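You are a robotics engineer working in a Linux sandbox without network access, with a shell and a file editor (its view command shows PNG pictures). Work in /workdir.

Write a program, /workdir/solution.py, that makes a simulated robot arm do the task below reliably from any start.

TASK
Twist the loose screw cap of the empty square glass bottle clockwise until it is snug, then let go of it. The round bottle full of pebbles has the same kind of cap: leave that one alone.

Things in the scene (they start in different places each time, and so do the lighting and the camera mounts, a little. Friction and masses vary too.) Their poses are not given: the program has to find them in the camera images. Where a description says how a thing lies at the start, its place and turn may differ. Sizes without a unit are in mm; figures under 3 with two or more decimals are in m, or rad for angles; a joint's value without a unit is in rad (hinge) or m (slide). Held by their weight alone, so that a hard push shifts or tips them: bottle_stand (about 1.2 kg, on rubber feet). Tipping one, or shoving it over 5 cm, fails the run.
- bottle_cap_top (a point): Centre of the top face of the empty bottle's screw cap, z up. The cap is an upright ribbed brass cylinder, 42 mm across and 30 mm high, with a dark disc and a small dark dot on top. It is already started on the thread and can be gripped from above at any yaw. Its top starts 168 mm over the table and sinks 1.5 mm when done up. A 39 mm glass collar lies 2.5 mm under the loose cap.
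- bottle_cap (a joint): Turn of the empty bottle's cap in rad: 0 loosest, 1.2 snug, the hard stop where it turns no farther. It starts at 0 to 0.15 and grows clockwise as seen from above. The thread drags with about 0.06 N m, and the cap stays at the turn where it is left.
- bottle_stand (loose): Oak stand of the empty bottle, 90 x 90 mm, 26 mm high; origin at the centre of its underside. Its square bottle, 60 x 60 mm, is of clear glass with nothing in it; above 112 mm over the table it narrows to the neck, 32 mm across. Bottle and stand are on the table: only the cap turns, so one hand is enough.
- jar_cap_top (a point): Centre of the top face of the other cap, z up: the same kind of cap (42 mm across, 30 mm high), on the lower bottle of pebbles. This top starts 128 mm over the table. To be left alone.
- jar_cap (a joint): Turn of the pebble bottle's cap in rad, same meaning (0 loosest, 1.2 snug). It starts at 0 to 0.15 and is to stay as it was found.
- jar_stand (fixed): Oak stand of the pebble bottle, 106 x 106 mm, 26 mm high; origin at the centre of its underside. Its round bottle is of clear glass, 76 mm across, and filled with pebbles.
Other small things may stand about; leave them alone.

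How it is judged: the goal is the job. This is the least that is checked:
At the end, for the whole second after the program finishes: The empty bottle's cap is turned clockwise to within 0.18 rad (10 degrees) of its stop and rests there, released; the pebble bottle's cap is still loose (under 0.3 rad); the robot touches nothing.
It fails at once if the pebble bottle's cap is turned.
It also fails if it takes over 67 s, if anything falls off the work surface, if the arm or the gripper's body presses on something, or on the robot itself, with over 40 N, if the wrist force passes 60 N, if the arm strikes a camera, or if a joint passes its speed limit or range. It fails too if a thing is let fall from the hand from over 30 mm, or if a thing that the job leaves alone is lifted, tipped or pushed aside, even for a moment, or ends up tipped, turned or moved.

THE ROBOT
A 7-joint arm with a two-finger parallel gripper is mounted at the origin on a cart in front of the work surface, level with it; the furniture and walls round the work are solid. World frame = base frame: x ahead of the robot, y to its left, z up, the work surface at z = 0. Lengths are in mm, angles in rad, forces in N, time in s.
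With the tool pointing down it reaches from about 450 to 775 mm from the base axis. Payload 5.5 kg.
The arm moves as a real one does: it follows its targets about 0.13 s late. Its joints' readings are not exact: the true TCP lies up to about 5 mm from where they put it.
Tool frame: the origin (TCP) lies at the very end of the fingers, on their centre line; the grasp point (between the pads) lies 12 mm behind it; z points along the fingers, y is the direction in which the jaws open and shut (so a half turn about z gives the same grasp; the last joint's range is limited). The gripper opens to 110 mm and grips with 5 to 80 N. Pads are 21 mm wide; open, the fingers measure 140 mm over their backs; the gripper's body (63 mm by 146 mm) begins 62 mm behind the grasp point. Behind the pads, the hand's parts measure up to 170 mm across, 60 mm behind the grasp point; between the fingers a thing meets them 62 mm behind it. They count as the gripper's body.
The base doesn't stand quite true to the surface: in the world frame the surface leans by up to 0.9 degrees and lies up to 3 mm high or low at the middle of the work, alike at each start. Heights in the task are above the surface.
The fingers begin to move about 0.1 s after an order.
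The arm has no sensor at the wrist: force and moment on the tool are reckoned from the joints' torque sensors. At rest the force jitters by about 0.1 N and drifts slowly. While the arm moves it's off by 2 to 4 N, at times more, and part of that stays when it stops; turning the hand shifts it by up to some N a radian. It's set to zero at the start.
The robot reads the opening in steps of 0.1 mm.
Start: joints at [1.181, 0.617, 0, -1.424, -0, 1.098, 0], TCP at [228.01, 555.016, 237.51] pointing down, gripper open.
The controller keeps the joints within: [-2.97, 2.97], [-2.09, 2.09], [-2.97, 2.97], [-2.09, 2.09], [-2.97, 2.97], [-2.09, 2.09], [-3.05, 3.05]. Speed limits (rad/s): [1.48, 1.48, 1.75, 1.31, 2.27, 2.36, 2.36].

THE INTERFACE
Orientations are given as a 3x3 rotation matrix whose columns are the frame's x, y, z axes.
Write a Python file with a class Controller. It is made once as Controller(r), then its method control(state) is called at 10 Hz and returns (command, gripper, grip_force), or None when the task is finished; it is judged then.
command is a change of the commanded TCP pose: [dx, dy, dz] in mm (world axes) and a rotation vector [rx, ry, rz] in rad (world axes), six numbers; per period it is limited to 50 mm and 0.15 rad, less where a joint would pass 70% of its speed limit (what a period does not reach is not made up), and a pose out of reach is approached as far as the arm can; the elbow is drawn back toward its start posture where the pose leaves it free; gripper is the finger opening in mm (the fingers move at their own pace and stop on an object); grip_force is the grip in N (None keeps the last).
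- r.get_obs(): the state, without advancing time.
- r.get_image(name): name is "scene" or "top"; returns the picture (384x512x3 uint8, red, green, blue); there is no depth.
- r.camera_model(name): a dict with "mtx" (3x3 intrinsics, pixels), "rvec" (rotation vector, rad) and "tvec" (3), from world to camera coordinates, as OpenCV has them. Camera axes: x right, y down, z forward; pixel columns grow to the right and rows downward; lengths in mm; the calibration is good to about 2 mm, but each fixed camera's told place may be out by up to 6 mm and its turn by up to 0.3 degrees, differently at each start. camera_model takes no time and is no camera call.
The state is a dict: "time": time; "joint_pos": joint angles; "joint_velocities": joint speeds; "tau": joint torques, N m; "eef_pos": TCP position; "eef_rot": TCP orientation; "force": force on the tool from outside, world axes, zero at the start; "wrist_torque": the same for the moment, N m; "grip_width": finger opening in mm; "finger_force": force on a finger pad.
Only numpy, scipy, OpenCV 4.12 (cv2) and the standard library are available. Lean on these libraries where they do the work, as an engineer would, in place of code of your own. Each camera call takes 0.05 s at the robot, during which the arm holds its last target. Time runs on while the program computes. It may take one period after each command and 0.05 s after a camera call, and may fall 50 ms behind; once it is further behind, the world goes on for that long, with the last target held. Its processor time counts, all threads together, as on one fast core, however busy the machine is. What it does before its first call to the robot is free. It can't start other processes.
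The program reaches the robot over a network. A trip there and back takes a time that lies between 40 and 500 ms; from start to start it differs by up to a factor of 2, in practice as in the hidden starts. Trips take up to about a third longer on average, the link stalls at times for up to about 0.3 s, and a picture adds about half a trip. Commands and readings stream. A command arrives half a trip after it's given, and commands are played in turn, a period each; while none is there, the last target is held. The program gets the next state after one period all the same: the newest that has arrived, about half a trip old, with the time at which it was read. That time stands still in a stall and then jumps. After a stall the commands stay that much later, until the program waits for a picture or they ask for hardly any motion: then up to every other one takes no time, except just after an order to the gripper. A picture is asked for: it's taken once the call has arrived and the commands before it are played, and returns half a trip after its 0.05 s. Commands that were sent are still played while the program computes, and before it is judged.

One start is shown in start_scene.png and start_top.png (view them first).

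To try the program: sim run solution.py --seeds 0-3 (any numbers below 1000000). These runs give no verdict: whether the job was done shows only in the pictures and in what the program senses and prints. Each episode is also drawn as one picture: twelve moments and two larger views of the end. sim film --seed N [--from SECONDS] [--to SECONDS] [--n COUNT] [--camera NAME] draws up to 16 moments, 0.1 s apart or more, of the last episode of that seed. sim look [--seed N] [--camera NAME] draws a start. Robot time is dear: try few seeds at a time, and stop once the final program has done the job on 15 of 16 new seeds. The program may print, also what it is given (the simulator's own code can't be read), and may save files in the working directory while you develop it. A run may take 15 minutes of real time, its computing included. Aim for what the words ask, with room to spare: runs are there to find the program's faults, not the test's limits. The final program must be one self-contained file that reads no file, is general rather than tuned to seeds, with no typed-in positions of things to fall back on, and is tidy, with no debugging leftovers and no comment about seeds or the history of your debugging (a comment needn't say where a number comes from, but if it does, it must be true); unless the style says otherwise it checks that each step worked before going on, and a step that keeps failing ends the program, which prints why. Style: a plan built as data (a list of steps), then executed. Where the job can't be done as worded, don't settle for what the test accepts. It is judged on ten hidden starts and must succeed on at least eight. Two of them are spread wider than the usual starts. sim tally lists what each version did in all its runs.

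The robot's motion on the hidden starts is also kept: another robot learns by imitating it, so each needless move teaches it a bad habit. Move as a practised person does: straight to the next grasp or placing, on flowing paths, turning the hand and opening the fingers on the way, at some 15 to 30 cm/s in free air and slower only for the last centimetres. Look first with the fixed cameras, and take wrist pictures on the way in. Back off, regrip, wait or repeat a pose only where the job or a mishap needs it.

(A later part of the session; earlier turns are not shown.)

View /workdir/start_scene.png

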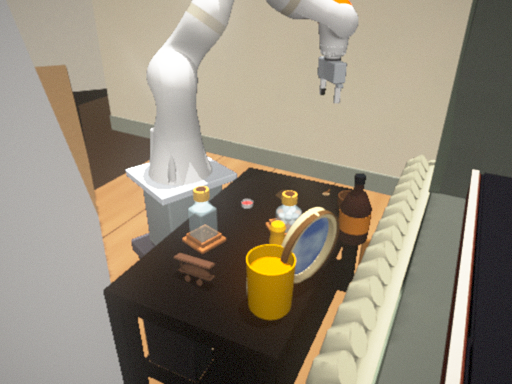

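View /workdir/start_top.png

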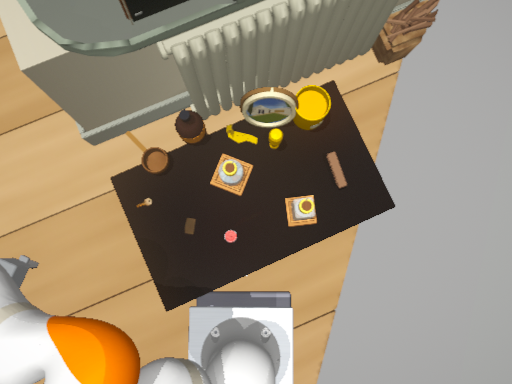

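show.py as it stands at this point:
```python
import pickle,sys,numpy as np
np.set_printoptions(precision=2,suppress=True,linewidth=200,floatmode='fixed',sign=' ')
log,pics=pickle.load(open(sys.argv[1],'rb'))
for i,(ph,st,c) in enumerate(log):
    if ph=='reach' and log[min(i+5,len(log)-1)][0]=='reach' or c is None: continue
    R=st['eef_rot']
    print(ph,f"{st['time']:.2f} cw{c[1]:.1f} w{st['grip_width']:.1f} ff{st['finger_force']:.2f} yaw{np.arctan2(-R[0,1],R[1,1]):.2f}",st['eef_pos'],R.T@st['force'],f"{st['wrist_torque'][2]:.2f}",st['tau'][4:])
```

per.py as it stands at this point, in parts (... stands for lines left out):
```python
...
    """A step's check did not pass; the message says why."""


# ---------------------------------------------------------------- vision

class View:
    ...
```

```bash
cd /workdir; python3 - <<'E'
src=open('per.py').read()
vision=src[src.index('# ---------------------------------------------------------------- vision'):src.index('DBG=print')]
vision=''.join(l for l in vision.splitlines(True) if 'DBG(' not in l)
head='''"""Screw the cap of the empty square bottle down until it is snug, then let go.

The fixed cameras find both caps and tell them apart by height. They are several mm out, and
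a few newtons at the cap rock the bottle, so the hand centres itself on the cap before it turns:
with the jaws along the scene camera's line of sight, a picture of the near finger in front of
the cap gives the sideways error, and the first touch of a pad gives the error along the jaws.
The twist ends when the torque shows the stop.

Lengths are in mm, angles in rad, forces in N, torques in N m, time in s.
"""
from collections import namedtuple

import cv2
import numpy as np
from scipy import ndimage
from scipy.interpolate import BSpline
from scipy.spatial.transform import Rotation

PERIOD = 0.1
UP = np.array([0.0, 0.0, 1.0])

# The things and the hand.
CAP_RADIUS, DISC_RADIUS, CAP_HEIGHT = 21.0, 15.0, 30.0
BOTTLE_TOP, JAR_TOP = 168.0, 128.0
LEAST_TURN, FULL_TURN, CAP_SINK = 1.05, 1.2, 1.5
FINGER_WIDTH, FINGER_THICKNESS = 21.0, 10.0

# Moving and gripping.
TRAVEL_SPEED, ACCELERATION, ARRIVAL_SPEED = 280.0, 600.0, 30.0
CLEARANCE = 70.0            # of the fingertips over the cap, on the way in and out
GRASP_DEPTH = 23.0          # of the fingertips under the cap's top
OPEN, NEARLY_SHUT, SHUT = 78.0, 62.0, 36.0
CLOSING_SPEED = 13.0
LIGHT_GRIP, GRIP_INCREASE = 5.0, 5.0
TOUCH_FORCE, SIDE_FORCE, BUMP_FORCE = 2.0, 7.0, 20.0

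# Twisting.
TWIST_SPEED, CREEP_SPEED, TWIST_LIMIT = 1.0, 0.2, 1.4
STOP_TORQUE = 0.16          # rise over the thread's drag that ends the twist
SNUG_TORQUE = 0.12          # held at rest only against the stop

READING_TIMEOUT = 3.0
MAX_FAILURES = 3

# A step that fails is followed by its recovery steps; the plan then goes on from `resume_at`.
Step = namedtuple("Step", "action recovery resume_at")
START_OVER = ("open_hand", "lift", "clear_the_view")
REGRIP = ("open_hand", "square_up")
PLAN = [
    Step("find_cap", (), "find_cap"),
    Step("reach", START_OVER, "find_cap"),
    Step("centre_by_sight", START_OVER, "find_cap"),
    Step("grip_by_touch", REGRIP, "centre_by_sight"),
    Step("twist", REGRIP, "centre_by_sight"),
    Step("let_go", REGRIP, "centre_by_sight"),
    Step("lift", (), "lift"),
]


class StepFailed(Exception):
    """A step's check did not pass; the message says why."""


'''
tail='''
# ---------------------------------------------------------------- motion

def ease(fraction):
    """Smooth progress from 0 to 1."""
    fraction = np.clip(fraction, 0.0, 1.0)
    return fraction ** 2 * (3 - 2 * fraction)


def pointing_down(jaw_axis):
    """Orientation of the hand pointing down, with the jaws along a level unit vector."""
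    return Rotation.from_matrix(np.column_stack([np.cross(UP, jaw_axis), jaw_axis, -UP]))


def bow_point(start, end):
    """Control point that bows a path between two places outward, round the robot's base."""
    middle = (start + end) / 2
    radius = np.mean([np.hypot(*point[:2]) for point in (start, middle, middle, end)])
    return np.array([*(middle[:2] * radius / np.hypot(*middle[:2])), max(start[2], end[2])])


def timed_path(control_points):
    """Positions, a period apart, along a spline: speeding up, cruising, and arriving slowly."""
    spans = len(control_points) - 2
    knots = np.r_[0, 0, np.arange(spans + 1), spans, spans]
    points = BSpline(knots, control_points, 2)(np.linspace(0, spans, 400))
    lengths = np.r_[0, np.cumsum(np.linalg.norm(np.diff(points, axis=0), axis=1))]
    marks, speed = [0.0], 0.0
    while marks[-1] < lengths[-1]:
        left = lengths[-1] - marks[-1]
        speed = min(speed + ACCELERATION * PERIOD, TRAVEL_SPEED, ARRIVAL_SPEED + 2.5 * left)
        marks.append(marks[-1] + speed * PERIOD)
    return np.column_stack([np.interp(marks[1:], lengths, axis) for axis in points.T])


class Controller:
    """Runs PLAN. Each action is a generator that yields one command per period."""

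    def __init__(self, robot):
        self.robot = robot
        self.state = None
        self.commands = self.run_plan()
        self.position = self.rotation = self.opening = None     # as last commanded
        self.grip = LIGHT_GRIP
        self.lookout = None         # where the arm hides nothing from the cameras
        self.first_view = None      # the scene before the hand came into it
        self.cap = self.cap_apparent = None
        self.along = self.across = None
        self.turned = 0.0

    def control(self, state):
        self.state = state
        return next(self.commands, None)

    def run_plan(self):
        self.adopt_measured_pose()
        self.opening = self.state["grip_width"]
        self.lookout = self.position
        actions = [step.action for step in PLAN]
        index = failures = 0
        while index < len(PLAN):
            step = PLAN[index]
            try:
                yield from getattr(self, step.action)()
                index += 1
            except StepFailed as failure:
                print(f"{step.action} failed: {failure}")
                failures += 1
                if failures == MAX_FAILURES:
                    print("Giving up: too many failures.")
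                    yield from self.recover(("open_hand", "lift") if self.cap is not None else ())
                    return
                if not (yield from self.recover(step.recovery)):
                    return
                index = actions.index(step.resume_at)
        print(f"The cap is snug and released; the hand turned {self.turned:.2f} rad.")

    def recover(self, actions):
        """Run recovery actions; returns whether they worked."""
        try:
            for action in actions:
                yield from getattr(self, action)()
        except StepFailed as failure:
            print(f"Stopping: could not recover, {failure}")
            return False
        return True

    # ------------------------------------------------------------ primitives

    def view(self, name):
        return View(self.robot.get_image(name), self.robot.camera_model(name))

    def adopt_measured_pose(self):
        self.position = np.array(self.state["eef_pos"], float)
        self.rotation = Rotation.from_matrix(self.state["eef_rot"])

    def command(self, position=None, rotation=None, opening=None):
        """One period's command; what is not given stays as it was."""
        position = self.position if position is None else position
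        rotation = self.rotation if rotation is None else rotation
        change = np.r_[position - self.position, (rotation * self.rotation.inv()).as_rotvec()]
        self.position, self.rotation = position, rotation
        self.opening = self.opening if opening is None else opening
        return change, self.opening, self.grip

    def hold_until(self, condition, complaint):
        """Keep the target until the delayed readings meet a condition."""
        for _ in range(round(READING_TIMEOUT / PERIOD)):
            if condition():
                return
            yield self.command()
        raise StepFailed(complaint)

    def glide(self, periods, shift=(0.0, 0.0, 0.0), turn=(0.0, 0.0, 0.0), opening=None):
        """A short, smooth move relative to the present target."""
        position, rotation, width = self.position, self.rotation, self.opening
        opening = width if opening is None else opening
        for done in ease(np.arange(1, periods + 1) / periods):
            yield self.command(position + done * np.asarray(shift),
                               Rotation.from_rotvec(done * np.asarray(turn)) * rotation,
                               width + done * (opening - width))

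    def travel(self, control_points, rotation, opening):
        """Follow a spline from the present target, turning the hand and fingers on the way."""
        path = timed_path([self.position, *control_points])
        start, width, force = self.rotation, self.opening, self.state["force"]
        turn = (rotation * start.inv()).as_rotvec()
        for count, position in enumerate(path, 1):
            if np.linalg.norm(self.state["force"] - force) > BUMP_FORCE:
                raise StepFailed("the hand bumped into something")
            done = ease(count / (0.7 * len(path)))
            yield self.command(position, Rotation.from_rotvec(done * turn) * start,
                               width + done * (opening - width))

    def position_error(self):
        return np.linalg.norm(self.state["eef_pos"] - self.position)

    def turn_from(self, rotation):
        """Measured clockwise turn of the hand from an orientation."""
        return -(Rotation.from_matrix(self.state["eef_rot"]) * rotation.inv()).as_rotvec()[2]

    def side_force(self):
        return self.state["force"] @ self.along

    def torque(self):
        """Torque with which the cap resists a clockwise turn, plus a slowly changing bias."""
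        return self.state["wrist_torque"][2]

    def holds_cap(self):
        return (abs(self.state["grip_width"] - 2 * CAP_RADIUS) < 2
                and self.state["finger_force"] > 0.85 * self.grip)

    # ------------------------------------------------------------ steps of the plan

    def find_cap(self):
        top, self.first_view = self.view("top"), self.view("scene")
        self.cap, self.cap_apparent = locate_bottle_cap(top, self.first_view)
        self.along, self.across, _ = self.first_view.bearing(self.cap_apparent)
        yield from ()

    def reach(self):
        """One sweep that ends with the open fingers on either side of the cap."""
        above = self.cap + CLEARANCE * UP
        yield from self.travel(
            [bow_point(self.position, above), above, self.cap + 20 * UP, self.cap - GRASP_DEPTH * UP],
            pointing_down(self.along), OPEN)

    def centre_by_sight(self):
        """Move sideways so that the near finger stands before the cap's axis."""
        view = self.view("scene")
        self.state = self.robot.get_obs()
        yield from self.hold_until(lambda: self.position_error() < 6, "the hand did not get to the cap")
        offset = finger_offset(self.first_view, view, self.cap_apparent, OPEN / 2 + FINGER_THICKNESS)
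        yield from self.glide(3, shift=-offset * self.across, opening=NEARLY_SHUT)

    def grip_by_touch(self):
        """Close slowly; once a pad touches, give way to it so that the other meets the cap."""
        free_width, free_force, touch_width = OPEN, self.side_force(), None
        for _ in range(round(2 * READING_TIMEOUT / PERIOD)):
            width, push = self.state["grip_width"], self.side_force() - free_force
            if self.state["finger_force"] < 0.2:
                if width < 2 * CAP_RADIUS - 3:
                    raise StepFailed("there is no cap between the fingers")
                free_width, free_force, touch_width = width, self.side_force(), None
            else:
                touch_width = touch_width or (free_width + width) / 2
                if abs(push) > TOUCH_FORCE or self.holds_cap():
                    break
            yield self.command(opening=max(SHUT, self.opening - CLOSING_SPEED * PERIOD))
        else:
            raise StepFailed("the fingers did not close on the cap")

        error = np.clip(push / TOUCH_FORCE, -1, 1) * max(0.0, touch_width / 2 - CAP_RADIUS)
        if abs(error) > 0.4:
            yield from self.glide(2 + int(abs(error) / 3), shift=error * self.along)
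        yield self.command(opening=SHUT)
        yield from self.hold_until(lambda: self.holds_cap() and self.position_error() < 0.5,
                                   "the cap is not held in the middle of the hand")
        if abs(self.side_force() - free_force) > SIDE_FORCE:
            raise StepFailed("the grip pushes the bottle aside")

    def twist(self):
        """Turn clockwise, briskly as far as the cap is sure to go, then slowly to its stop."""
        rotation, position = self.rotation, self.position
        sure = LEAST_TURN - self.turned
        turns, torques = [], []
        angle = speed = 0.0
        while angle < TWIST_LIMIT:
            turns.append(self.turn_from(rotation))
            torques.append(self.torque())
            earlier = [torque for turn, torque in zip(turns, torques) if 0.05 < turns[-1] - turn < 0.4]
            rise = np.mean(torques[-2:]) - np.median(earlier or torques[:1])
            if turns[-1] > sure and rise > STOP_TORQUE:
                break
            if self.state["grip_width"] < 2 * CAP_RADIUS - 3:
                raise StepFailed("the cap slipped out of the fingers")
            speed = min(speed + 0.3, TWIST_SPEED, max(CREEP_SPEED, 4 * (sure - angle)))
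            angle += speed * PERIOD
            sink = CAP_SINK * np.clip(angle, 0, max(0, FULL_TURN - self.turned)) / FULL_TURN
            yield self.command(position - sink * UP, Rotation.from_rotvec(-angle * UP) * rotation)
        self.turned += angle
        yield from self.hold_until(lambda: abs(self.turn_from(self.rotation)) < 0.008,
                                   "the hand did not finish its turn")

    def let_go(self):
        """Open; the torque that goes with the grip tells whether the cap was against its stop."""
        held = []
        yield self.command(opening=OPEN)
        for _ in range(round(READING_TIMEOUT / PERIOD)):
            if not self.holds_cap():
                break
            held.append(self.torque())
            yield self.command()
        yield from self.open_hand()
        drop = np.median(held[-3:]) - self.torque() if held else 0.0
        if drop < SNUG_TORQUE:
            self.grip += GRIP_INCREASE
            raise StepFailed(f"the cap resisted with only {drop:.2f} N m, so it is not snug yet")

    def lift(self):
        """Straight up, clear of the cap."""
        rise = max(0.0, self.cap[2] + CLEARANCE - self.position[2])
        yield from self.glide(7, shift=rise * UP)
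        yield from self.hold_until(lambda: self.state["eef_pos"][2] > self.cap[2] + 20,
                                   "the hand did not come clear of the cap")

    # ------------------------------------------------------------ recovery

    def open_hand(self):
        if self.opening != OPEN:
            yield self.command(opening=OPEN)
        yield from self.hold_until(lambda: self.state["grip_width"] > NEARLY_SHUT, "the fingers did not open")

    def square_up(self):
        """Turn the open hand back until its jaws lie along the scene camera's line of sight."""
        turn = (pointing_down(self.along) * self.rotation.inv()).as_rotvec()
        yield from self.glide(2 + int(10 * np.linalg.norm(turn)), turn=turn)
        yield from self.hold_until(lambda: abs(self.turn_from(self.rotation)) < 0.01, "the hand did not turn back")

    def clear_the_view(self):
        yield from self.travel([bow_point(self.position, self.lookout), self.lookout], self.rotation, OPEN)
        yield from self.hold_until(lambda: np.linalg.norm(self.state["joint_velocities"]) < 0.05,
                                   "the arm did not come to rest")
        self.adopt_measured_pose()
'''
open('solution.py','w').write(head+vision+tail)
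E
cat > dev_tail.py <<'E'

import pickle
_Base=Controller
class _R:
    def __init__(s,r): s.r=r;s.pics=[]
    def get_image(s,n):
        im=s.r.get_image(n);s.pics.append((n,im,s.r.camera_model(n)));return im
    def __getattr__(s,k): return getattr(s.r,k)
class Controller(_Base):
    def __init__(s,r):
        super().__init__(_R(r));s.log=[];s.ph='';s.after=None
        for a in [x.action for x in PLAN]+['square_up','clear_the_view']:
            def w(f=getattr(s,a),a=a):
                s.ph=a;return (yield from f())
            setattr(s,a,w)
    def tail(s):
        for i in range(3): yield s.command()
        yield from s.clear_the_view()
        s.view('scene');s.view('top')
    def control(s,st):
        if s.after is None:
            c=super().control(st);s.log.append((s.ph,st,c))
            if c is not None: return c
            print('end',st['time']);s.after=s.tail()
        s.state=st;c=next(s.after,None)
        if c is None:
            n=f'log_{s.cap[0]:.0f}_{s.cap[1]:.0f}.pkl';print(n);pickle.dump((s.log,s.robot.pics),open(n,'wb'))
        return c
E
rm log_*; cat solution.py dev_tail.py > dev.py; sim run dev.py --seeds 0-2; for f in log_*; do echo $f; python3 show.py $f | cut -c1-6,10-; done
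```

```text
seed 0: ran (14.64 s)
  peaks (forces smoothed over 0.04 s; joint_speed as a share of its limit): {'wrist_N': 4.11, 'joint_speed': 0.38}
  printed:
    The cap is snug and released; the hand turned 1.15 rad.
    end 9.425
    log_578_62.pkl
seed 1: ran (20.73 s)
  peaks (forces smoothed over 0.04 s; joint_speed as a share of its limit): {'wrist_N': 3.91, 'joint_speed': 0.49}
  printed:
    let_go failed: the cap resisted with only 0.05 N m, so it is not snug yet
    The cap is snug and released; the hand turned 1.27 rad.
    end 14.4417
    log_610_-110.pkl
seed 2: ran (15.04 s)
  peaks (forces smoothed over 0.04 s; joint_speed as a share of its limit): {'wrist_N': 4.18, 'joint_speed': 0.38}
  printed:
    The cap is snug and released; the hand turned 1.21 rad.
    end 9.8833
    log_525_170.pkl
seed 0 drawn, picture: /workdir/pics/film_18_0.png
seed 1 drawn, picture: /workdir/pics/film_18_1.png
seed 2 drawn, picture: /workdir/pics/film_18_2.png
3 run
log_525_170.pkl
reach 1 cw78.0 w78.0 ff0.00 yaw0.70 [ 519.81  179.35  218.43] [ 1.82 -3.94 -2.17] 0.10 [-0.35 -0.49  0.88]
reach 2 cw78.0 w78.0 ff0.00 yaw0.70 [ 524.13  171.70  199.79] [ 3.30 -1.60  0.33] 0.23 [-0.45 -0.07  0.62]
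reach 1 cw78.0 w78.0 ff0.00 yaw0.70 [ 524.87  170.23  185.14] [ 1.91 -1.42  1.85] 0.13 [-0.43  0.19  0.26]
reach 1 cw78.0 w78.0 ff0.00 yaw0.70 [ 525.02  169.86  172.32] [ 2.09 -0.58  0.75] 0.15 [-0.55  0.06  0.21]
reach 9 cw78.0 w78.0 ff0.00 yaw0.70 [ 525.04  169.79  164.01] [ 1.50 -1.45  0.16] 0.11 [-0.46  0.05  0.13]
centre_sight 3.22 cw73.9 w78.0 ff0.00 yaw0.70 [ 525.03  169.76  154.64] [ 1.84 -2.39 -0.06] 0.11 [-0.38  0.08  0.14]
centre_sight 3.60 cw66.1 w78.0 ff0.00 yaw0.70 [ 525.05  169.73  145.09] [ 1.05 -3.01 -2.01] 0.05 [-0.37 -0.02  0.03]
centre_sight 3.67 cw62.0 w78.0 ff0.00 yaw0.70 [ 525.04  169.74  145.03] [ 0.98 -2.89 -1.80] 0.08 [-0.58 -0.07  0.09]
grip_bouch 3.78 cw60.7 w75.1 ff0.00 yaw0.70 [ 524.45  169.28  145.00] [ 0.73 -1.33 -2.20] 0.06 [-0.63 -0.12  0.07]
grip_bouch 3.89 cw59.4 w68.8 ff0.00 yaw0.70 [ 522.93  167.99  144.99] [ 0.72 -1.34 -1.08] 0.04 [-0.52 -0.04  0.04]
grip_bouch 4.00 cw58.1 w63.3 ff0.00 yaw0.70 [ 521.41  166.69  145.00] [ 0.31 -1.67 -0.55] -0.01 [-0.45  0.07  0.03]
grip_bouch 4.09 cw56.8 w61.3 ff0.00 yaw0.70 [ 520.86  166.22  145.00] [-0.22 -2.84 -1.12] -0.06 [-0.45  0.11 -0.04]
grip_bouch 4.20 cw55.5 w59.8 ff0.00 yaw0.70 [ 520.70  166.09  145.01] [ 0.60 -2.27 -1.55] 0.02 [-0.43  0.01  0.02]
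grip_bouch 4.28 cw54.2 w58.6 ff0.00 yaw0.70 [ 520.67  166.07  145.00] [ 0.08 -2.55 -1.70] -0.01 [-0.44  0.03  0.01]
grip_bouch 4.38 cw52.9 w57.3 ff0.00 yaw0.70 [ 520.66  166.06  145.00] [-0.20 -2.83 -1.84] -0.03 [-0.47  0.08 -0.03]
grip_bouch 4.49 cw51.6 w56.0 ff0.00 yaw0.70 [ 520.66  166.05  145.00] [-0.52 -2.67 -1.80] -0.05 [-0.48  0.09 -0.05]
grip_bouch 4.59 cw50.3 w54.7 ff0.00 yaw0.70 [ 520.66  166.05  145.00] [-0.31 -2.57 -1.90] -0.05 [-0.55  0.08 -0.04]
grip_bouch 4.69 cw49.0 w53.4 ff0.00 yaw0.70 [ 520.66  166.06  145.00] [-0.44 -2.75 -2.06] -0.04 [-0.55  0.08 -0.05]
grip_bouch 4.73 cw47.7 w53.1 ff0.00 yaw0.70 [ 520.65  166.05  145.00] [-0.50 -2.67 -2.12] -0.06 [-0.50  0.07 -0.07]
grip_bouch 4.73 cw46.4 w53.1 ff0.00 yaw0.70 [ 520.65  166.05  145.00] [-0.50 -2.67 -2.12] -0.06 [-0.50  0.07 -0.07]
grip_bouch 4.97 cw45.1 w50.4 ff0.00 yaw0.70 [ 520.66  166.05  145.00] [-0.60 -2.88 -1.95] -0.06 [-0.39  0.08 -0.08]
grip_bouch 5.10 cw43.8 w49.7 ff0.00 yaw0.70 [ 520.66  166.06  145.00] [-0.59 -2.90 -1.89] -0.06 [-0.64  0.10 -0.05]
grip_bouch 5.19 cw42.5 w48.6 ff0.00 yaw0.70 [ 520.66  166.06  145.00] [-0.62 -2.91 -1.96] -0.06 [-0.58  0.10 -0.08]
grip_bouch 5.26 cw41.2 w47.9 ff0.00 yaw0.70 [ 520.66  166.06  145.00] [-0.53 -2.87 -1.91] -0.05 [-0.56  0.09 -0.06]
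grip_bouch 5.39 cw39.9 w46.0 ff0.00 yaw0.70 [ 520.66  166.05  145.00] [-0.40 -2.77 -2.05] -0.05 [-0.53  0.08 -0.06]
grip_bouch 5.48 cw38.6 w44.8 ff0.00 yaw0.70 [ 520.65  166.05  145.00] [-0.57 -2.52 -2.02] -0.05 [-0.52  0.06 -0.05]
grip_bouch 5.59 cw37.3 w43.3 ff0.00 yaw0.70 [ 520.66  166.05  145.00] [-0.41 -2.62 -1.99] -0.05 [-0.54  0.04 -0.03]
grip_bouch 5.68 cw36.0 w42.2 ff0.93 yaw0.70 [ 520.65  166.06  145.00] [-0.04 -1.26 -2.77] -0.03 [-0.74 -0.09 -0.02]
grip_bouch 5.79 cw36.0 w41.8 ff5.00 yaw0.70 [ 520.56  166.18  145.00] [ 0.03 -0.82 -3.26] -0.03 [-0.92 -0.24 -0.03]
twist 0 cw36.0 w41.9 ff5.00 yaw0.70 [ 520.57  166.18  145.00] [ 0.05 -0.69 -3.45] -0.03 [-0.93 -0.22 -0.03]
twist 7 cw36.0 w41.9 ff5.00 yaw0.70 [ 520.56  166.17  145.00] [ 0.09 -0.82 -3.48] -0.02 [-0.90 -0.22 -0.01]
twist 9 cw36.0 w41.9 ff5.00 yaw0.70 [ 520.56  166.18  145.01] [-0.05 -0.59 -3.40] -0.03 [-0.93 -0.25 -0.02]
twist 7 cw36.0 w41.9 ff5.00 yaw0.70 [ 520.56  166.17  145.00] [-0.07 -0.70 -3.58] -0.02 [-0.94 -0.25 -0.04]
twist 0 cw36.0 w41.9 ff5.00 yaw0.69 [ 520.55  166.19  144.99] [ 0.45 -2.81 -1.50] 0.08 [ 0.03 -0.18  0.86]
twist 9 cw36.0 w41.9 ff5.00 yaw0.66 [ 520.55  166.19  144.95] [ 0.30  1.71 -0.33] 0.08 [-0.26 -0.30  0.88]
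twist 9 cw36.0 w41.9 ff5.00 yaw0.60 [ 520.53  166.18  144.87] [ 2.96  0.62  0.30] 0.26 [ 0.01 -0.50  1.02]
twist 9 cw36.0 w41.9 ff5.00 yaw0.51 [ 520.52  166.18  144.75] [ 1.64  2.48 -1.37] 0.14 [-0.62 -0.48  0.54]
twist 9 cw36.0 w41.9 ff5.00 yaw0.42 [ 520.52  166.19  144.64] [ 1.92 -0.31 -0.93] 0.11 [-0.62 -0.45  0.28]
twist 9 cw36.0 w41.8 ff5.00 yaw0.32 [ 520.52  166.20  144.52] [ 2.07  0.84 -1.53] 0.12 [-0.79 -0.52  0.21]
twist 8 cw36.0 w41.8 ff5.00 yaw0.23 [ 520.52  166.20  144.41] [ 0.51  1.69 -2.60] -0.02 [-1.02 -0.39  0.08]
twist 0 cw36.0 w41.8 ff5.00 yaw0.11 [ 520.51  166.21  144.27] [ 3.87 -1.12 -3.74] 0.20 [-0.76 -0.67  0.29]
twist 0 cw36.0 w41.8 ff5.00 yaw0.01 [ 520.51  166.22  144.15] [ 4.59  0.15 -3.04] 0.24 [-0.81 -0.75  0.33]
twist 6 cw36.0 w41.8 ff5.00 yaw-0.05 [ 520.51  166.22  144.08] [ 3.64  0.53 -3.59] 0.15 [-0.91 -0.62  0.23]
twist 9 cw36.0 w41.8 ff5.00 yaw-0.17 [ 520.52  166.22  143.93] [ 3.66 -0.91 -2.42] 0.13 [-1.33 -0.72 -0.44]
twist 8 cw36.0 w41.8 ff5.00 yaw-0.23 [ 520.52  166.23  143.86] [ 2.68  1.04 -2.27] 0.08 [-1.48 -0.62 -0.54]
twist 0 cw36.0 w41.8 ff5.00 yaw-0.28 [ 520.53  166.23  143.80] [ 5.14 -0.33 -1.82] 0.24 [-1.13 -0.83 -0.18]
twist 7 cw36.0 w41.8 ff5.00 yaw-0.30 [ 520.55  166.20  143.77] [ 5.87 -1.27 -2.72] 0.29 [-1.02 -0.87  0.07]
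twist 7 cw36.0 w41.8 ff5.00 yaw-0.33 [ 520.54  166.23  143.74] [ 3.28 -0.64 -0.59] 0.11 [-0.83 -0.67  0.06]
twist 9 cw36.0 w41.8 ff5.00 yaw-0.35 [ 520.55  166.23  143.72] [ 4.06  0.73 -0.39] 0.18 [-0.81 -0.64  0.19]
twist 6 cw36.0 w41.8 ff5.00 yaw-0.37 [ 520.54  166.23  143.70] [ 3.85 -0.76 -1.82] 0.15 [-0.86 -0.64  0.15]
twist 7 cw36.0 w41.8 ff5.00 yaw-0.39 [ 520.54  166.23  143.67] [ 2.77 -1.18 -2.53] 0.06 [-0.87 -0.55  0.08]
twist 9 cw36.0 w41.8 ff5.00 yaw-0.41 [ 520.54  166.24  143.64] [ 3.95  0.23 -3.70] 0.29 [-0.89 -0.52  0.32]
twist 8 cw36.0 w41.8 ff5.00 yaw-0.43 [ 520.58  166.26  143.61] [ 3.98 -0.28 -1.29] 0.34 [-0.83 -0.42  0.33]
twist 8 cw36.0 w41.8 ff5.00 yaw-0.45 [ 520.57  166.27  143.57] [ 3.51 -0.61 -0.94] 0.32 [-0.83 -0.41  0.34]
twist 0 cw36.0 w41.8 ff5.00 yaw-0.47 [ 520.58  166.25  143.55] [ 2.93 -0.05 -1.50] 0.27 [-0.85 -0.37  0.29]
twist 7 cw36.0 w41.8 ff5.00 yaw-0.49 [ 520.59  166.25  143.54] [ 0.49  0.21 -1.01] 0.16 [-0.83 -0.05  0.18]
let_go59 cw78.0 w41.8 ff5.00 yaw-0.51 [ 520.59  166.25  143.51] [ 2.62 -1.48  0.54] 0.24 [-1.00 -0.49 -0.07]
let_go69 cw78.0 w41.8 ff5.00 yaw-0.51 [ 520.56  166.26  143.51] [ 2.72 -1.91 -0.42] 0.22 [-0.87 -0.42  0.13]
let_go79 cw78.0 w41.8 ff5.00 yaw-0.51 [ 520.57  166.26  143.51] [ 1.81 -1.81  0.28] 0.16 [-0.77 -0.37  0.14]
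let_go89 cw78.0 w41.8 ff5.00 yaw-0.51 [ 520.59  166.26  143.51] [ 1.84 -1.53  0.09] 0.16 [-0.80 -0.33  0.13]
let_go98 cw78.0 w43.4 ff0.00 yaw-0.51 [ 520.59  166.24  143.50] [-0.58 -2.95  0.34] -0.06 [-0.47 -0.15 -0.05]
lift 9 cw78.0 w69.9 ff0.00 yaw-0.51 [ 520.65  166.06  143.50] [ 0.17 -3.14  0.28] -0.01 [-0.37 -0.21 -0.03]
lift 9 cw78.0 w77.3 ff0.00 yaw-0.51 [ 520.66  166.05  143.50] [ 0.24 -3.47  0.20] -0.02 [-0.34 -0.23 -0.00]
lift 9 cw78.0 w77.9 ff0.00 yaw-0.51 [ 520.66  166.05  143.50] [ 0.02 -3.54  0.33] -0.03 [-0.36 -0.24 -0.02]
lift 9 cw78.0 w78.0 ff0.00 yaw-0.51 [ 520.66  166.05  143.50] [ 0.01 -3.38  0.27] -0.02 [-0.40 -0.17 -0.02]
lift 9 cw78.0 w78.0 ff0.00 yaw-0.51 [ 520.58  166.04  144.73] [ 1.36 -3.59  0.50] 0.07 [-0.51 -0.07  0.08]
lift 9 cw78.0 w78.0 ff0.00 yaw-0.51 [ 520.51  166.04  149.96] [ 2.06 -2.59  1.71] 0.14 [-0.64  0.18  0.16]
lift 9 cw78.0 w78.0 ff0.00 yaw-0.51 [ 520.54  166.05  154.21] [ 1.92 -1.99  1.02] 0.13 [-0.69  0.36  0.20]
lift 9 cw78.0 w78.0 ff0.00 yaw-0.51 [ 520.74  166.15  180.58] [ 1.52 -1.25  1.05] 0.10 [-0.54 -0.01  0.11]
log_578_62.pkl
reach 8 cw78.0 w78.0 ff0.00 yaw0.73 [ 572.47   74.64  220.25] [-1.53 -2.95  0.14] 0.11 [-0.95 -0.07  1.08]
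reach 8 cw78.0 w78.0 ff0.00 yaw0.73 [ 577.26   64.87  203.98] [-0.65 -3.20  1.02] 0.07 [-0.56  0.54  0.56]
reach 7 cw78.0 w78.0 ff0.00 yaw0.73 [ 578.24   62.61  187.49] [-0.49 -0.88  0.01] 0.04 [-0.56  0.52  0.18]
reach 7 cw78.0 w78.0 ff0.00 yaw0.73 [ 578.45   62.19  174.22] [-0.65 -0.09 -0.49] 0.03 [-0.72  0.41  0.04]
reach 7 cw78.0 w78.0 ff0.00 yaw0.73 [ 578.46   62.08  164.69] [ 1.43 -2.47  1.28] -0.03 [-0.09  0.33 -0.03]
centre_sight 3.48 cw73.9 w78.0 ff0.00 yaw0.73 [ 578.44   62.06  155.65] [-0.79  0.46 -0.20] 0.03 [-0.79  0.24  0.06]
centre_sight 3.83 cw66.1 w78.0 ff0.00 yaw0.73 [ 578.44   62.06  145.19] [-0.39 -1.69  1.26] 0.05 [-0.25  0.46  0.03]
centre_sight 3.92 cw62.0 w78.0 ff0.00 yaw0.73 [ 578.38   62.03  145.04] [-0.65 -1.16  0.98] 0.03 [-0.78  0.31  0.05]
grip_bouch 4.03 cw60.7 w74.4 ff0.00 yaw0.73 [ 577.73   61.43  145.00] [-1.77  0.18  0.45] 0.07 [-0.89  0.28  0.05]
grip_bouch 4.12 cw59.4 w67.5 ff0.00 yaw0.73 [ 576.59   60.40  144.99] [-1.22 -1.91  0.59] 0.09 [-0.40  0.65  0.08]
grip_bouch 4.21 cw58.1 w63.1 ff0.00 yaw0.73 [ 575.83   59.68  145.00] [-2.30 -0.53  1.21] 0.13 [-0.79  0.69  0.17]
grip_bouch 4.31 cw56.8 w61.1 ff0.00 yaw0.73 [ 575.46   59.36  145.00] [-2.44 -2.10  1.98] 0.14 [-0.53  0.90  0.16]
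grip_bouch 4.41 cw55.5 w59.7 ff0.00 yaw0.73 [ 575.37   59.28  145.00] [-1.84 -1.48  2.38] 0.10 [-0.56  0.61  0.11]
grip_bouch 4.52 cw54.2 w58.4 ff0.00 yaw0.73 [ 575.35   59.27  145.00] [-1.76 -1.63  2.12] 0.11 [-0.51  0.70  0.10]
grip_bouch 4.62 cw52.9 w57.1 ff0.00 yaw0.73 [ 575.34   59.26  145.00] [-1.67 -1.60  2.10] 0.10 [-0.54  0.64  0.09]
grip_bouch 4.71 cw51.6 w55.9 ff0.00 yaw0.73 [ 575.34   59.26  145.00] [-1.76 -1.61  1.94] 0.10 [-0.51  0.63  0.08]
grip_bouch 4.82 cw50.3 w54.4 ff0.00 yaw0.73 [ 575.34   59.26  145.00] [-1.74 -1.60  2.08] 0.10 [-0.52  0.65  0.08]
grip_bouch 4.92 cw49.0 w53.1 ff0.00 yaw0.73 [ 575.34   59.27  145.00] [-1.89 -1.59  2.04] 0.10 [-0.52  0.64  0.10]
grip_bouch 5.02 cw47.7 w51.8 ff0.00 yaw0.73 [ 575.34   59.27  145.00] [-1.59 -1.53  2.13] 0.09 [-0.53  0.61  0.08]
grip_bouch 5.12 cw46.4 w50.5 ff0.00 yaw0.73 [ 575.34   59.27  145.00] [-1.52 -1.52  2.13] 0.10 [-0.49  0.65  0.10]
grip_bouch 5.22 cw45.1 w49.2 ff0.00 yaw0.73 [ 575.34   59.27  145.00] [-1.58 -1.56  2.00] 0.09 [-0.47  0.59  0.09]
grip_bouch 5.32 cw43.8 w48.0 ff0.00 yaw0.73 [ 575.35   59.26  145.00] [-1.51 -1.60  2.00] 0.10 [-0.49  0.62  0.12]
grip_bouch 5.42 cw42.5 w46.7 ff0.00 yaw0.73 [ 575.34   59.27  145.00] [-1.52 -1.68  1.99] 0.09 [-0.47  0.61  0.10]
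grip_bouch 5.50 cw41.2 w45.5 ff0.00 yaw0.73 [ 575.34   59.26  145.00] [-1.52 -1.61  2.19] 0.09 [-0.50  0.63  0.12]
grip_bouch 5.61 cw39.9 w44.1 ff0.08 yaw0.73 [ 575.34   59.27  145.00] [-1.61 -1.71  1.95] 0.09 [-0.48  0.61  0.09]
grip_bouch 5.72 cw39.9 w42.7 ff1.59 yaw0.73 [ 575.52   59.10  145.06] [-1.35 -6.25  1.45] 0.10 [ 0.35  1.39  0.08]
grip_bouch 5.82 cw39.9 w41.8 ff5.00 yaw0.73 [ 575.60   59.03  145.12] [-1.33 -5.67  0.70] 0.08 [ 0.26  1.19  0.06]
grip_bouch 5.92 cw36.0 w41.8 ff5.00 yaw0.73 [ 575.61   59.02  145.12] [-1.07 -5.91  0.90] 0.08 [ 0.30  1.22  0.06]
twist 1 cw36.0 w41.8 ff5.00 yaw0.73 [ 575.70   58.88  145.09] [-1.60 -4.85  1.82] 0.09 [ 0.07  1.18  0.09]
twist 2 cw36.0 w41.8 ff5.00 yaw0.73 [ 575.87   58.68  145.05] [-1.89 -3.17  2.66] 0.09 [-0.34  0.89  0.11]
twist 1 cw36.0 w41.8 ff5.00 yaw0.73 [ 575.90   58.61  145.04] [-1.72 -3.77  1.98] 0.16 [ 0.43  1.00  0.91]
twist 3 cw36.0 w41.8 ff5.00 yaw0.70 [ 575.91   58.65  145.01] [-2.22 -1.38  0.31] 0.18 [ 0.19  0.68  1.17]
twist 1 cw36.0 w41.8 ff5.00 yaw0.67 [ 575.91   58.64  144.96] [-0.74 -3.48 -0.62] 0.13 [ 0.96  0.70  1.35]
twist 2 cw36.0 w41.8 ff5.00 yaw0.59 [ 575.90   58.64  144.86] [-1.75 -3.24 -0.09] 0.18 [ 0.36  0.87  0.85]
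twist 2 cw36.0 w41.8 ff5.00 yaw0.49 [ 575.91   58.63  144.75] [-1.62 -2.12 -1.31] 0.15 [-0.10  0.66  0.42]
twist 2 cw36.0 w41.8 ff5.00 yaw0.39 [ 575.92   58.61  144.62] [-2.93 -4.07  0.03] 0.23 [ 0.12  1.17  0.34]
twist 0 cw36.0 w41.8 ff5.00 yaw0.31 [ 575.92   58.60  144.53] [-1.10 -3.16 -0.06] 0.12 [ 0.01  0.54  0.24]
twist 2 cw36.0 w41.8 ff5.00 yaw0.20 [ 575.92   58.58  144.39] [-2.72 -4.63 -1.80] 0.21 [ 0.41  1.04  0.31]
twist 2 cw36.0 w41.8 ff5.00 yaw0.10 [ 575.92   58.56  144.26] [-3.96 -6.29  0.09] 0.27 [ 0.84  1.34  0.36]
twist 2 cw36.0 w41.8 ff5.00 yaw-0.00 [ 575.92   58.55  144.14] [-4.56 -4.57 -1.98] 0.27 [ 0.59  1.33  0.34]
twist 1 cw36.0 w41.8 ff5.00 yaw-0.09 [ 575.92   58.55  144.04] [-5.14 -5.47  0.01] 0.30 [ 0.12  1.42 -0.41]
twist 2 cw36.0 w41.8 ff5.00 yaw-0.18 [ 575.92   58.53  143.93] [-5.83 -8.12 -1.23] 0.34 [ 0.82  1.31 -0.56]
twist 2 cw36.0 w41.8 ff5.00 yaw-0.23 [ 575.92   58.52  143.87] [-5.78 -8.12 -0.91] 0.33 [ 1.10  1.23 -0.32]
twist 3 cw36.0 w41.8 ff5.00 yaw-0.27 [ 575.94   58.44  143.83] [-8.00 -5.48 -2.14] 0.38 [ 1.01  1.89  0.11]
twist 1 cw36.0 w41.8 ff5.00 yaw-0.29 [ 575.93   58.51  143.79] [-7.26 -5.24 -0.71] 0.35 [ 1.16  1.65  0.29]
twist 2 cw36.0 w41.8 ff5.00 yaw-0.31 [ 575.93   58.51  143.77] [-7.75 -5.13  0.09] 0.37 [ 1.23  1.75  0.37]
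twist 2 cw36.0 w41.8 ff5.00 yaw-0.33 [ 575.92   58.50  143.74] [-8.06 -6.69 -0.94] 0.42 [ 1.72  1.65  0.41]
twist 2 cw36.0 w41.8 ff5.00 yaw-0.35 [ 576.00   58.50  143.75] [-9.09 -4.60 -0.27] 0.54 [ 1.43  2.14  0.57]
twist 2 cw36.0 w41.8 ff5.00 yaw-0.37 [ 575.99   58.54  143.72] [-7.52 -5.43 -1.71] 0.52 [ 1.53  1.55  0.53]
twist 2 cw36.0 w41.8 ff5.00 yaw-0.39 [ 575.96   58.56  143.67] [-7.95 -4.44 -1.02] 0.51 [ 1.35  1.67  0.55]
twist 0 cw36.0 w41.8 ff5.00 yaw-0.41 [ 575.97   58.56  143.64] [-7.70 -5.95 -1.03] 0.51 [ 1.32  1.48  0.06]
let_go32 cw78.0 w41.8 ff5.00 yaw-0.42 [ 575.96   58.56  143.62] [-6.74 -6.40 -2.04] 0.49 [ 1.59  1.00  0.33]
let_go41 cw78.0 w41.8 ff5.00 yaw-0.42 [ 575.95   58.58  143.62] [-6.71 -6.88 -2.03] 0.51 [ 1.79  0.96  0.47]
let_go53 cw78.0 w41.8 ff5.00 yaw-0.42 [ 575.93   58.58  143.61] [-6.76 -6.67 -2.03] 0.50 [ 1.79  0.98  0.48]
let_go61 cw78.0 w56.1 ff0.00 yaw-0.42 [ 575.84   58.70  143.57] [-5.31 -5.50 -0.53] 0.31 [ 1.31  0.78  0.30]
lift 8 cw78.0 w75.6 ff0.00 yaw-0.42 [ 575.81   58.73  143.55] [-5.30 -5.61 -0.60] 0.31 [ 1.33  0.74  0.29]
lift 8 cw78.0 w77.6 ff0.00 yaw-0.42 [ 575.81   58.73  143.55] [-5.32 -5.55 -0.58] 0.31 [ 1.34  0.72  0.31]
lift 8 cw78.0 w78.0 ff0.00 yaw-0.42 [ 575.75   58.73  143.84] [-5.50 -5.77  0.29] 0.32 [ 1.27  1.07  0.38]
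lift 9 cw78.0 w78.0 ff0.00 yaw-0.42 [ 575.68   58.74  147.98] [-4.70 -6.73  4.25] 0.30 [ 1.17  1.04  0.35]
lift 9 cw78.0 w78.0 ff0.00 yaw-0.42 [ 575.71   58.76  157.33] [-5.74 -4.68  2.04] 0.31 [ 0.98  1.47  0.34]
lift 9 cw78.0 w78.0 ff0.00 yaw-0.42 [ 575.85   58.80  173.00] [-4.62 -4.74  2.70] 0.27 [ 0.96  1.00  0.28]
lift 9 cw78.0 w78.0 ff0.00 yaw-0.42 [ 575.99   58.82  193.30] [-5.94 -3.35  1.76] 0.32 [ 1.00  1.22  0.29]
log_610_-110.pkl
reach 8 cw78.0 w78.0 ff0.00 yaw0.86 [ 608.03 -104.01  210.11] [-0.27 -2.11  0.16] -0.09 [-0.76 -0.23  0.56]
reach 8 cw78.0 w78.0 ff0.00 yaw0.86 [ 609.45 -108.55  193.21] [-0.83  1.41  1.19] -0.20 [-1.15 -0.06 -0.03]
reach 9 cw78.0 w78.0 ff0.00 yaw0.86 [ 609.73 -109.48  177.65] [ 0.23  0.18  2.11] -0.02 [-0.80  0.17 -0.00]
reach 9 cw78.0 w78.0 ff0.00 yaw0.86 [ 609.78 -109.64  166.57] [-0.20  1.56  0.16] -0.13 [-0.81 -0.08 -0.10]
reach 8 cw78.0 w78.0 ff0.00 yaw0.86 [ 609.78 -109.67  159.43] [-0.01  1.37 -0.75] -0.10 [-0.70 -0.16 -0.09]
centre_sight 3.99 cw73.9 w78.0 ff0.00 yaw0.86 [ 609.78 -109.68  151.91] [ 1.28  1.63  0.28] -0.10 [-0.62 -0.25 -0.06]
centre_sight 4.28 cw66.1 w78.0 ff0.00 yaw0.86 [ 609.78 -109.67  145.17] [-0.12  0.89  0.34] -0.06 [-0.66 -0.08 -0.09]
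centre_sight 4.37 cw62.0 w76.9 ff0.00 yaw0.86 [ 609.67 -109.82  145.04] [ 0.13  2.17  0.85] -0.17 [-1.11 -0.29 -0.16]
grip_bouch 4.47 cw60.7 w72.6 ff0.00 yaw0.86 [ 609.11 -110.47  145.01] [ 1.03  1.19  1.07] -0.05 [-0.70 -0.21 -0.08]
grip_bouch 4.58 cw59.4 w65.2 ff0.00 yaw0.86 [ 608.23 -111.51  145.00] [-0.81  0.42  0.82] -0.06 [-0.80 -0.00 -0.05]
grip_bouch 4.67 cw58.1 w61.8 ff0.00 yaw0.86 [ 607.75 -112.08  145.00] [ 0.42  1.38 -0.23] -0.11 [-0.70 -0.23 -0.09]
grip_bouch 4.77 cw56.8 w60.5 ff0.00 yaw0.86 [ 607.62 -112.21  145.00] [-0.23  1.81 -0.21] -0.13 [-0.76 -0.25 -0.13]
grip_bouch 4.88 cw55.5 w59.0 ff0.00 yaw0.86 [ 607.59 -112.25  145.00] [-0.32  1.35 -0.65] -0.10 [-0.74 -0.20 -0.11]
grip_bouch 4.97 cw54.2 w57.7 ff0.00 yaw0.86 [ 607.59 -112.26  145.00] [-0.05  1.22 -0.51] -0.11 [-0.71 -0.20 -0.09]
grip_bouch 5.08 cw52.9 w56.4 ff0.00 yaw0.86 [ 607.58 -112.26  145.00] [-0.12  1.33 -0.59] -0.10 [-0.68 -0.21 -0.10]
grip_bouch 5.17 cw51.6 w55.0 ff0.00 yaw0.86 [ 607.58 -112.26  145.00] [-0.18  1.37 -0.69] -0.11 [-0.75 -0.22 -0.11]
grip_bouch 5.28 cw50.3 w53.7 ff0.00 yaw0.86 [ 607.59 -112.26  145.00] [-0.43  1.30 -0.88] -0.12 [-0.74 -0.22 -0.12]
grip_bouch 5.38 cw49.0 w52.5 ff0.00 yaw0.86 [ 607.58 -112.26  145.00] [-0.22  1.38 -0.70] -0.12 [-0.70 -0.22 -0.13]
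grip_bouch 5.47 cw47.7 w51.2 ff0.00 yaw0.86 [ 607.58 -112.26  145.00] [-0.15  1.48 -0.79] -0.12 [-0.70 -0.25 -0.09]
grip_bouch 5.58 cw47.7 w49.9 ff1.34 yaw0.86 [ 607.65 -112.29  145.03] [ 0.31 -1.28 -1.81] -0.10 [-0.40  0.31 -0.09]
grip_bouch 5.67 cw47.7 w48.8 ff1.65 yaw0.86 [ 607.79 -112.44  145.09] [ 0.70 -1.26 -2.41] -0.17 [-0.28  0.53 -0.15]
grip_bouch 5.78 cw47.7 w47.9 ff1.66 yaw0.86 [ 608.10 -112.65  145.15] [ 0.77 -1.47 -1.90] -0.10 [-0.23  0.50 -0.13]
grip_bouch 5.88 cw36.0 w47.8 ff0.00 yaw0.86 [ 608.77 -113.31  145.03] [ 0.84  2.21 -0.42] -0.14 [-0.70 -0.44 -0.14]
grip_bouch 5.97 cw36.0 w47.7 ff0.00 yaw0.86 [ 609.88 -114.24  145.00] [ 1.47  3.69 -0.55] -0.25 [-0.78 -0.65 -0.25]
grip_bouch 6.08 cw36.0 w44.7 ff0.00 yaw0.86 [ 610.57 -114.85  145.00] [ 0.02  1.53 -0.82] -0.14 [-0.72 -0.29 -0.12]
twist 7 cw36.0 w41.8 ff5.00 yaw0.86 [ 610.78 -115.03  145.02] [ 0.61  2.61 -0.44] -0.18 [-0.82 -0.45 -0.17]
twist 7 cw36.0 w41.8 ff5.00 yaw0.86 [ 610.80 -115.03  145.02] [ 0.73  3.25 -0.52] -0.21 [-0.85 -0.57 -0.21]
twist 8 cw36.0 w41.8 ff5.00 yaw0.85 [ 610.81 -115.00  145.01] [ 1.66  2.89 -0.26] -0.08 [-0.07 -0.56  0.57]
twist 7 cw36.0 w41.8 ff5.00 yaw0.82 [ 610.80 -115.03  144.98] [-0.51  1.02  0.16] 0.04 [-0.19 -0.14  0.76]
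twist 6 cw36.0 w41.8 ff5.00 yaw0.77 [ 610.80 -115.03  144.90] [-2.85  2.87 -0.43] -0.18 [-0.63 -0.21  0.69]
twist 6 cw36.0 w41.8 ff5.00 yaw0.69 [ 610.79 -115.03  144.80] [ 0.53  3.36 -2.24] -0.13 [-0.45 -0.62  0.50]
twist 8 cw36.0 w41.8 ff5.00 yaw0.58 [ 610.79 -115.03  144.67] [ 0.57  2.71 -2.36] -0.09 [-0.73 -0.54  0.13]
twist 6 cw36.0 w41.8 ff5.00 yaw0.50 [ 610.78 -115.03  144.57] [ 0.03  1.62 -2.06] -0.02 [-0.73 -0.30  0.11]
twist 7 cw36.0 w41.8 ff5.00 yaw0.38 [ 610.78 -115.03  144.43] [ 0.93  2.45 -2.65] -0.09 [-0.84 -0.52  0.02]
twist 6 cw36.0 w41.8 ff5.00 yaw0.30 [ 610.78 -115.04  144.33] [ 3.00 -0.09 -2.10] 0.17 [-0.20 -0.50  0.43]
twist 7 cw36.0 w41.8 ff5.00 yaw0.20 [ 610.78 -115.04  144.21] [ 3.91  2.62 -0.32] -0.05 [-0.68 -0.70  0.12]
twist 6 cw36.0 w41.8 ff5.00 yaw0.11 [ 610.78 -115.05  144.10] [ 4.46  1.54 -2.18] 0.05 [-0.52 -0.85  0.18]
twist 7 cw36.0 w41.8 ff5.00 yaw0.00 [ 610.77 -115.06  143.97] [ 4.18 -0.15 -4.15] 0.14 [-0.86 -0.93 -0.48]
twist 7 cw36.0 w41.8 ff5.00 yaw-0.07 [ 610.77 -115.05  143.89] [ 6.83  0.81 -1.34] 0.10 [-1.04 -1.18 -0.63]
twist 8 cw36.0 w41.8 ff5.00 yaw-0.12 [ 610.78 -115.06  143.82] [ 5.72  0.60 -3.65] 0.09 [-0.86 -1.21 -0.39]
twist 7 cw36.0 w41.8 ff5.00 yaw-0.15 [ 610.79 -115.06  143.78] [ 4.05 -0.00 -2.18] 0.07 [-0.53 -0.80 -0.15]
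twist 7 cw36.0 w41.8 ff5.00 yaw-0.17 [ 610.78 -115.09  143.76] [ 4.18  0.69 -4.30] 0.04 [-0.55 -1.01 -0.02]
twist 8 cw36.0 w41.8 ff5.00 yaw-0.19 [ 610.78 -115.08  143.73] [ 4.31  0.18 -1.84] 0.09 [-0.39 -0.83  0.09]
twist 7 cw36.0 w41.8 ff5.00 yaw-0.21 [ 610.78 -115.09  143.71] [ 3.15 -0.86 -3.06] 0.15 [-0.28 -0.74  0.16]
twist 7 cw36.0 w41.8 ff5.00 yaw-0.23 [ 610.78 -115.08  143.68] [ 5.83  1.56 -3.51] 0.02 [-0.64 -1.22  0.02]
twist 7 cw36.0 w41.8 ff5.00 yaw-0.25 [ 610.78 -115.08  143.65] [ 4.53  1.04 -2.97] 0.03 [-0.61 -0.93  0.03]
twist 7 cw36.0 w41.8 ff5.00 yaw-0.27 [ 610.77 -115.08  143.63] [ 7.60 -0.13 -1.86] 0.19 [-0.34 -1.33  0.21]
twist 7 cw36.0 w41.8 ff5.00 yaw-0.29 [ 610.78 -115.07  143.61] [ 6.54 -1.84 -3.32] 0.31 [-0.12 -1.25  0.31]
twist 7 cw36.0 w41.8 ff5.00 yaw-0.31 [ 610.77 -115.07  143.57] [ 6.71  0.09 -2.50] 0.16 [-0.45 -1.26  0.18]
let_go57 cw78.0 w41.8 ff5.00 yaw-0.33 [ 610.78 -115.06  143.55] [ 6.58 -0.71 -2.56] 0.21 [-0.72 -1.25 -0.19]
let_go68 cw78.0 w41.8 ff5.00 yaw-0.33 [ 610.78 -115.07  143.55] [ 6.98 -0.56 -2.59] 0.21 [-0.44 -1.27  0.09]
let_go77 cw78.0 w41.8 ff5.00 yaw-0.33 [ 610.78 -115.07  143.54] [ 6.82  0.06 -2.40] 0.17 [-0.50 -1.27  0.13]
square 8.87 cw78.0 w66.6 ff0.00 yaw-0.34 [ 610.82 -115.05  143.51] [ 6.55  0.20 -1.36] 0.14 [-0.59 -1.11  0.14]
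square 8.97 cw78.0 w76.6 ff0.00 yaw-0.34 [ 610.82 -115.06  143.51] [ 6.52  0.19 -1.16] 0.14 [-0.59 -1.11  0.13]
square 9.07 cw78.0 w77.9 ff0.00 yaw-0.33 [ 610.82 -115.05  143.51] [ 5.50  0.08 -1.17] 0.12 [-0.94 -0.92 -0.33]
square 9.17 cw78.0 w78.0 ff0.00 yaw-0.31 [ 610.81 -115.04  143.50] [ 4.51 -0.73 -1.25] 0.15 [-1.25 -0.83 -0.75]
square 9.28 cw78.0 w78.0 ff0.00 yaw-0.26 [ 610.80 -115.02  143.48] [ 6.56  1.70  2.36] 0.02 [-1.39 -0.85 -0.85]
square 9.37 cw78.0 w78.0 ff0.00 yaw-0.18 [ 610.78 -115.03  143.45] [ 4.29 -0.36  0.09] 0.13 [-1.03 -0.66 -0.69]
square 9.47 cw78.0 w78.0 ff0.00 yaw-0.07 [ 610.76 -115.02  143.43] [ 3.25  0.60 -0.06] 0.02 [-0.99 -0.54 -0.59]
square 9.57 cw78.0 w78.0 ff0.00 yaw0.04 [ 610.75 -115.04  143.42] [ 2.80  0.47 -0.16] 0.02 [-0.80 -0.44 -0.46]
square 9.68 cw78.0 w78.0 ff0.00 yaw0.18 [ 610.74 -115.04  143.41] [ 1.70  2.23  1.09] -0.13 [-0.91 -0.29 -0.42]
square 9.77 cw78.0 w78.0 ff0.00 yaw0.30 [ 610.73 -115.04  143.41] [ 5.09  1.73 -1.27] -0.02 [-0.42 -0.92 -0.11]
square 9.88 cw78.0 w78.0 ff0.00 yaw0.44 [ 610.75 -115.05  143.42] [ 3.07  3.15  1.11] -0.16 [-0.60 -0.55 -0.09]
square 9.97 cw78.0 w78.0 ff0.00 yaw0.56 [ 610.76 -115.05  143.44] [ 1.39  0.82  2.03] -0.03 [-0.22 -0.07  0.30]
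square 10.06 cw78.0 w78.0 ff0.00 yaw0.66 [ 610.78 -115.06  143.46] [-0.58  1.72 -0.20] -0.14 [-0.27 -0.15  0.45]
square 10.18 cw78.0 w78.0 ff0.00 yaw0.76 [ 610.80 -115.06  143.49] [-1.76 -0.63 -0.13] 0.01 [-0.06  0.24  0.68]
square 10.28 cw78.0 w78.0 ff0.00 yaw0.82 [ 610.81 -115.08  143.50] [ 0.61  0.45 -0.29] -0.01 [ 0.27 -0.17  0.86]
square 10.38 cw78.0 w78.0 ff0.00 yaw0.85 [ 610.82 -115.04  143.50] [-0.32  0.26 -0.84] -0.02 [-0.18 -0.09  0.63]
centre_sight 10.47 cw73.9 w78.0 ff0.00 yaw0.85 [ 610.83 -115.06  143.51] [-1.44  0.56 -1.31] -0.08 [-0.60 -0.05  0.11]
centre_sight 10.76 cw66.1 w78.0 ff0.00 yaw0.86 [ 610.82 -115.05  143.51] [-1.60  0.60 -0.86] -0.08 [-0.75  0.02 -0.06]
centre_sight 10.86 cw62.0 w76.0 ff0.00 yaw0.86 [ 610.86 -115.01  143.51] [-2.38  0.42 -1.11] -0.09 [-0.66  0.07 -0.12]
grip_bouch 10.95 cw60.7 w71.6 ff0.00 yaw0.86 [ 610.98 -114.86  143.50] [-1.72  0.55 -0.34] -0.08 [-0.83  0.07 -0.08]
grip_bouch 11.06 cw59.4 w65.5 ff0.00 yaw0.86 [ 611.16 -114.64  143.51] [-2.62  0.45 -0.23] -0.10 [-0.88  0.10 -0.12]
grip_bouch 11.16 cw58.1 w62.0 ff0.00 yaw0.86 [ 611.28 -114.52  143.51] [-2.15  0.25  0.32] -0.07 [-0.86  0.13 -0.06]
grip_bouch 11.26 cw56.8 w60.5 ff0.00 yaw0.86 [ 611.31 -114.49  143.51] [-1.64  0.15  0.09] -0.05 [-0.80  0.11 -0.08]
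grip_bouch 11.36 cw55.5 w59.2 ff0.00 yaw0.86 [ 611.31 -114.48  143.51] [-1.63  0.01  0.13] -0.04 [-0.78  0.15 -0.06]
grip_bouch 11.46 cw54.2 w57.9 ff0.00 yaw0.86 [ 611.31 -114.48  143.51] [-1.56  0.06 -0.00] -0.03 [-0.79  0.11 -0.03]
grip_bouch 11.55 cw52.9 w56.8 ff0.00 yaw0.86 [ 611.31 -114.48  143.51] [-1.71 -0.11  0.08] -0.03 [-0.78  0.14 -0.03]
grip_bouch 11.66 cw51.6 w55.2 ff0.00 yaw0.86 [ 611.31 -114.48  143.51] [-1.57 -0.20  0.07] -0.03 [-0.77  0.15 -0.02]
grip_bouch 11.75 cw50.3 w54.1 ff0.00 yaw0.86 [ 611.31 -114.48  143.51] [-1.71 -0.05  0.28] -0.03 [-0.81  0.15 -0.02]
grip_bouch 11.85 cw49.0 w52.8 ff0.00 yaw0.86 [ 611.31 -114.48  143.51] [-1.36 -0.22  0.21] -0.03 [-0.77  0.13 -0.01]
grip_bouch 11.96 cw47.7 w51.3 ff0.00 yaw0.86 [ 611.31 -114.48  143.51] [-1.39 -0.19  0.20] -0.01 [-0.74  0.14 -0.01]
grip_bouch 12.05 cw46.4 w50.2 ff0.00 yaw0.86 [ 611.32 -114.47  143.51] [-1.24 -0.28  0.24] -0.00 [-0.73  0.16 -0.02]
grip_bouch 12.15 cw45.1 w49.0 ff0.00 yaw0.86 [ 611.31 -114.48  143.51] [-1.31 -0.31  0.31] 0.01 [-0.73  0.16  0.00]
grip_bouch 12.26 cw43.8 w47.5 ff0.00 yaw0.86 [ 611.31 -114.48  143.51] [-1.36 -0.22  0.13] -0.00 [-0.73  0.14  0.01]
grip_bouch 12.36 cw42.5 w46.2 ff0.00 yaw0.86 [ 611.31 -114.47  143.51] [-1.37 -0.28  0.17] -0.00 [-0.69  0.14 -0.01]
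grip_bouch 12.44 cw41.2 w45.2 ff0.00 yaw0.86 [ 611.32 -114.48  143.51] [-1.22 -0.38 -0.03] 0.00 [-0.71  0.10 -0.02]
grip_bouch 12.56 cw39.9 w43.5 ff0.00 yaw0.86 [ 611.31 -114.47  143.51] [-1.29 -0.30  0.03] -0.01 [-0.72  0.14  0.00]
grip_bouch 12.65 cw38.6 w42.4 ff0.00 yaw0.86 [ 611.31 -114.48  143.51] [-1.35 -0.05 -0.21] -0.02 [-0.73  0.09 -0.01]
grip_bouch 12.75 cw36.0 w41.8 ff10.00 yaw0.86 [ 611.30 -114.47  143.51] [-1.04  0.18 -0.10] -0.03 [-0.73  0.02 -0.01]
twist 86 cw36.0 w41.8 ff10.00 yaw0.86 [ 611.30 -114.47  143.51] [-1.05  0.26 -0.25] -0.03 [-0.75  0.02 -0.01]
twist 96 cw36.0 w41.8 ff10.00 yaw0.86 [ 611.30 -114.47  143.51] [-1.11  0.12 -0.22] -0.03 [-0.73  0.00 -0.00]
twist 06 cw36.0 w41.8 ff10.00 yaw0.85 [ 611.30 -114.48  143.51] [-1.10  0.60 -0.34] 0.01 [-0.41 -0.05  0.44]
twist 16 cw36.0 w41.8 ff10.00 yaw0.84 [ 611.30 -114.48  143.50] [ 1.53  1.03 -0.27] 0.22 [-0.24 -0.31  0.35]
twist 26 cw36.0 w41.8 ff10.00 yaw0.82 [ 611.31 -114.47  143.50] [-1.16  1.35 -0.55] 0.18 [-0.64 -0.14  0.22]
twist 36 cw36.0 w41.8 ff10.00 yaw0.80 [ 611.31 -114.47  143.50] [-0.24 -0.14 -1.21] 0.32 [-0.39 -0.09  0.34]
let_go.46 cw78.0 w41.8 ff10.00 yaw0.79 [ 611.31 -114.46  143.50] [-1.23  1.08 -1.76] 0.19 [-0.95 -0.21 -0.21]
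let_go.55 cw78.0 w41.8 ff10.00 yaw0.78 [ 611.31 -114.45  143.50] [-1.68  0.90 -1.18] 0.20 [-0.75 -0.08  0.07]
let_go.64 cw78.0 w41.8 ff10.00 yaw0.78 [ 611.31 -114.46  143.50] [-0.83  0.73 -0.78] 0.23 [-0.58 -0.11  0.20]
lift 16 cw78.0 w68.4 ff0.00 yaw0.78 [ 611.31 -114.48  143.50] [-1.29  1.27 -0.74] -0.12 [-0.88 -0.09 -0.15]
lift 16 cw78.0 w76.9 ff0.00 yaw0.78 [ 611.31 -114.48  143.50] [-1.55  1.19 -0.33] -0.12 [-0.87 -0.07 -0.12]
lift 16 cw78.0 w77.9 ff0.00 yaw0.78 [ 611.23 -114.46  144.48] [-0.66  1.67  0.27] -0.15 [-0.83  0.03 -0.13]
lift 16 cw78.0 w78.0 ff0.00 yaw0.78 [ 611.16 -114.45  149.92] [-1.55  2.35  1.41] -0.23 [-1.01  0.23 -0.21]
lift 16 cw78.0 w78.0 ff0.00 yaw0.78 [ 611.24 -114.46  161.98] [-0.20  1.76  1.02] -0.14 [-0.83  0.13 -0.14]
lift 16 cw78.0 w78.0 ff0.00 yaw0.78 [ 611.39 -114.50  179.01] [ 0.37  2.05  1.30] -0.16 [-0.87 -0.05 -0.16]
lift 16 cw78.0 w78.0 ff0.00 yaw0.78 [ 611.51 -114.53  198.03] [ 0.50  2.42  2.41] -0.18 [-0.96 -0.15 -0.16]
```

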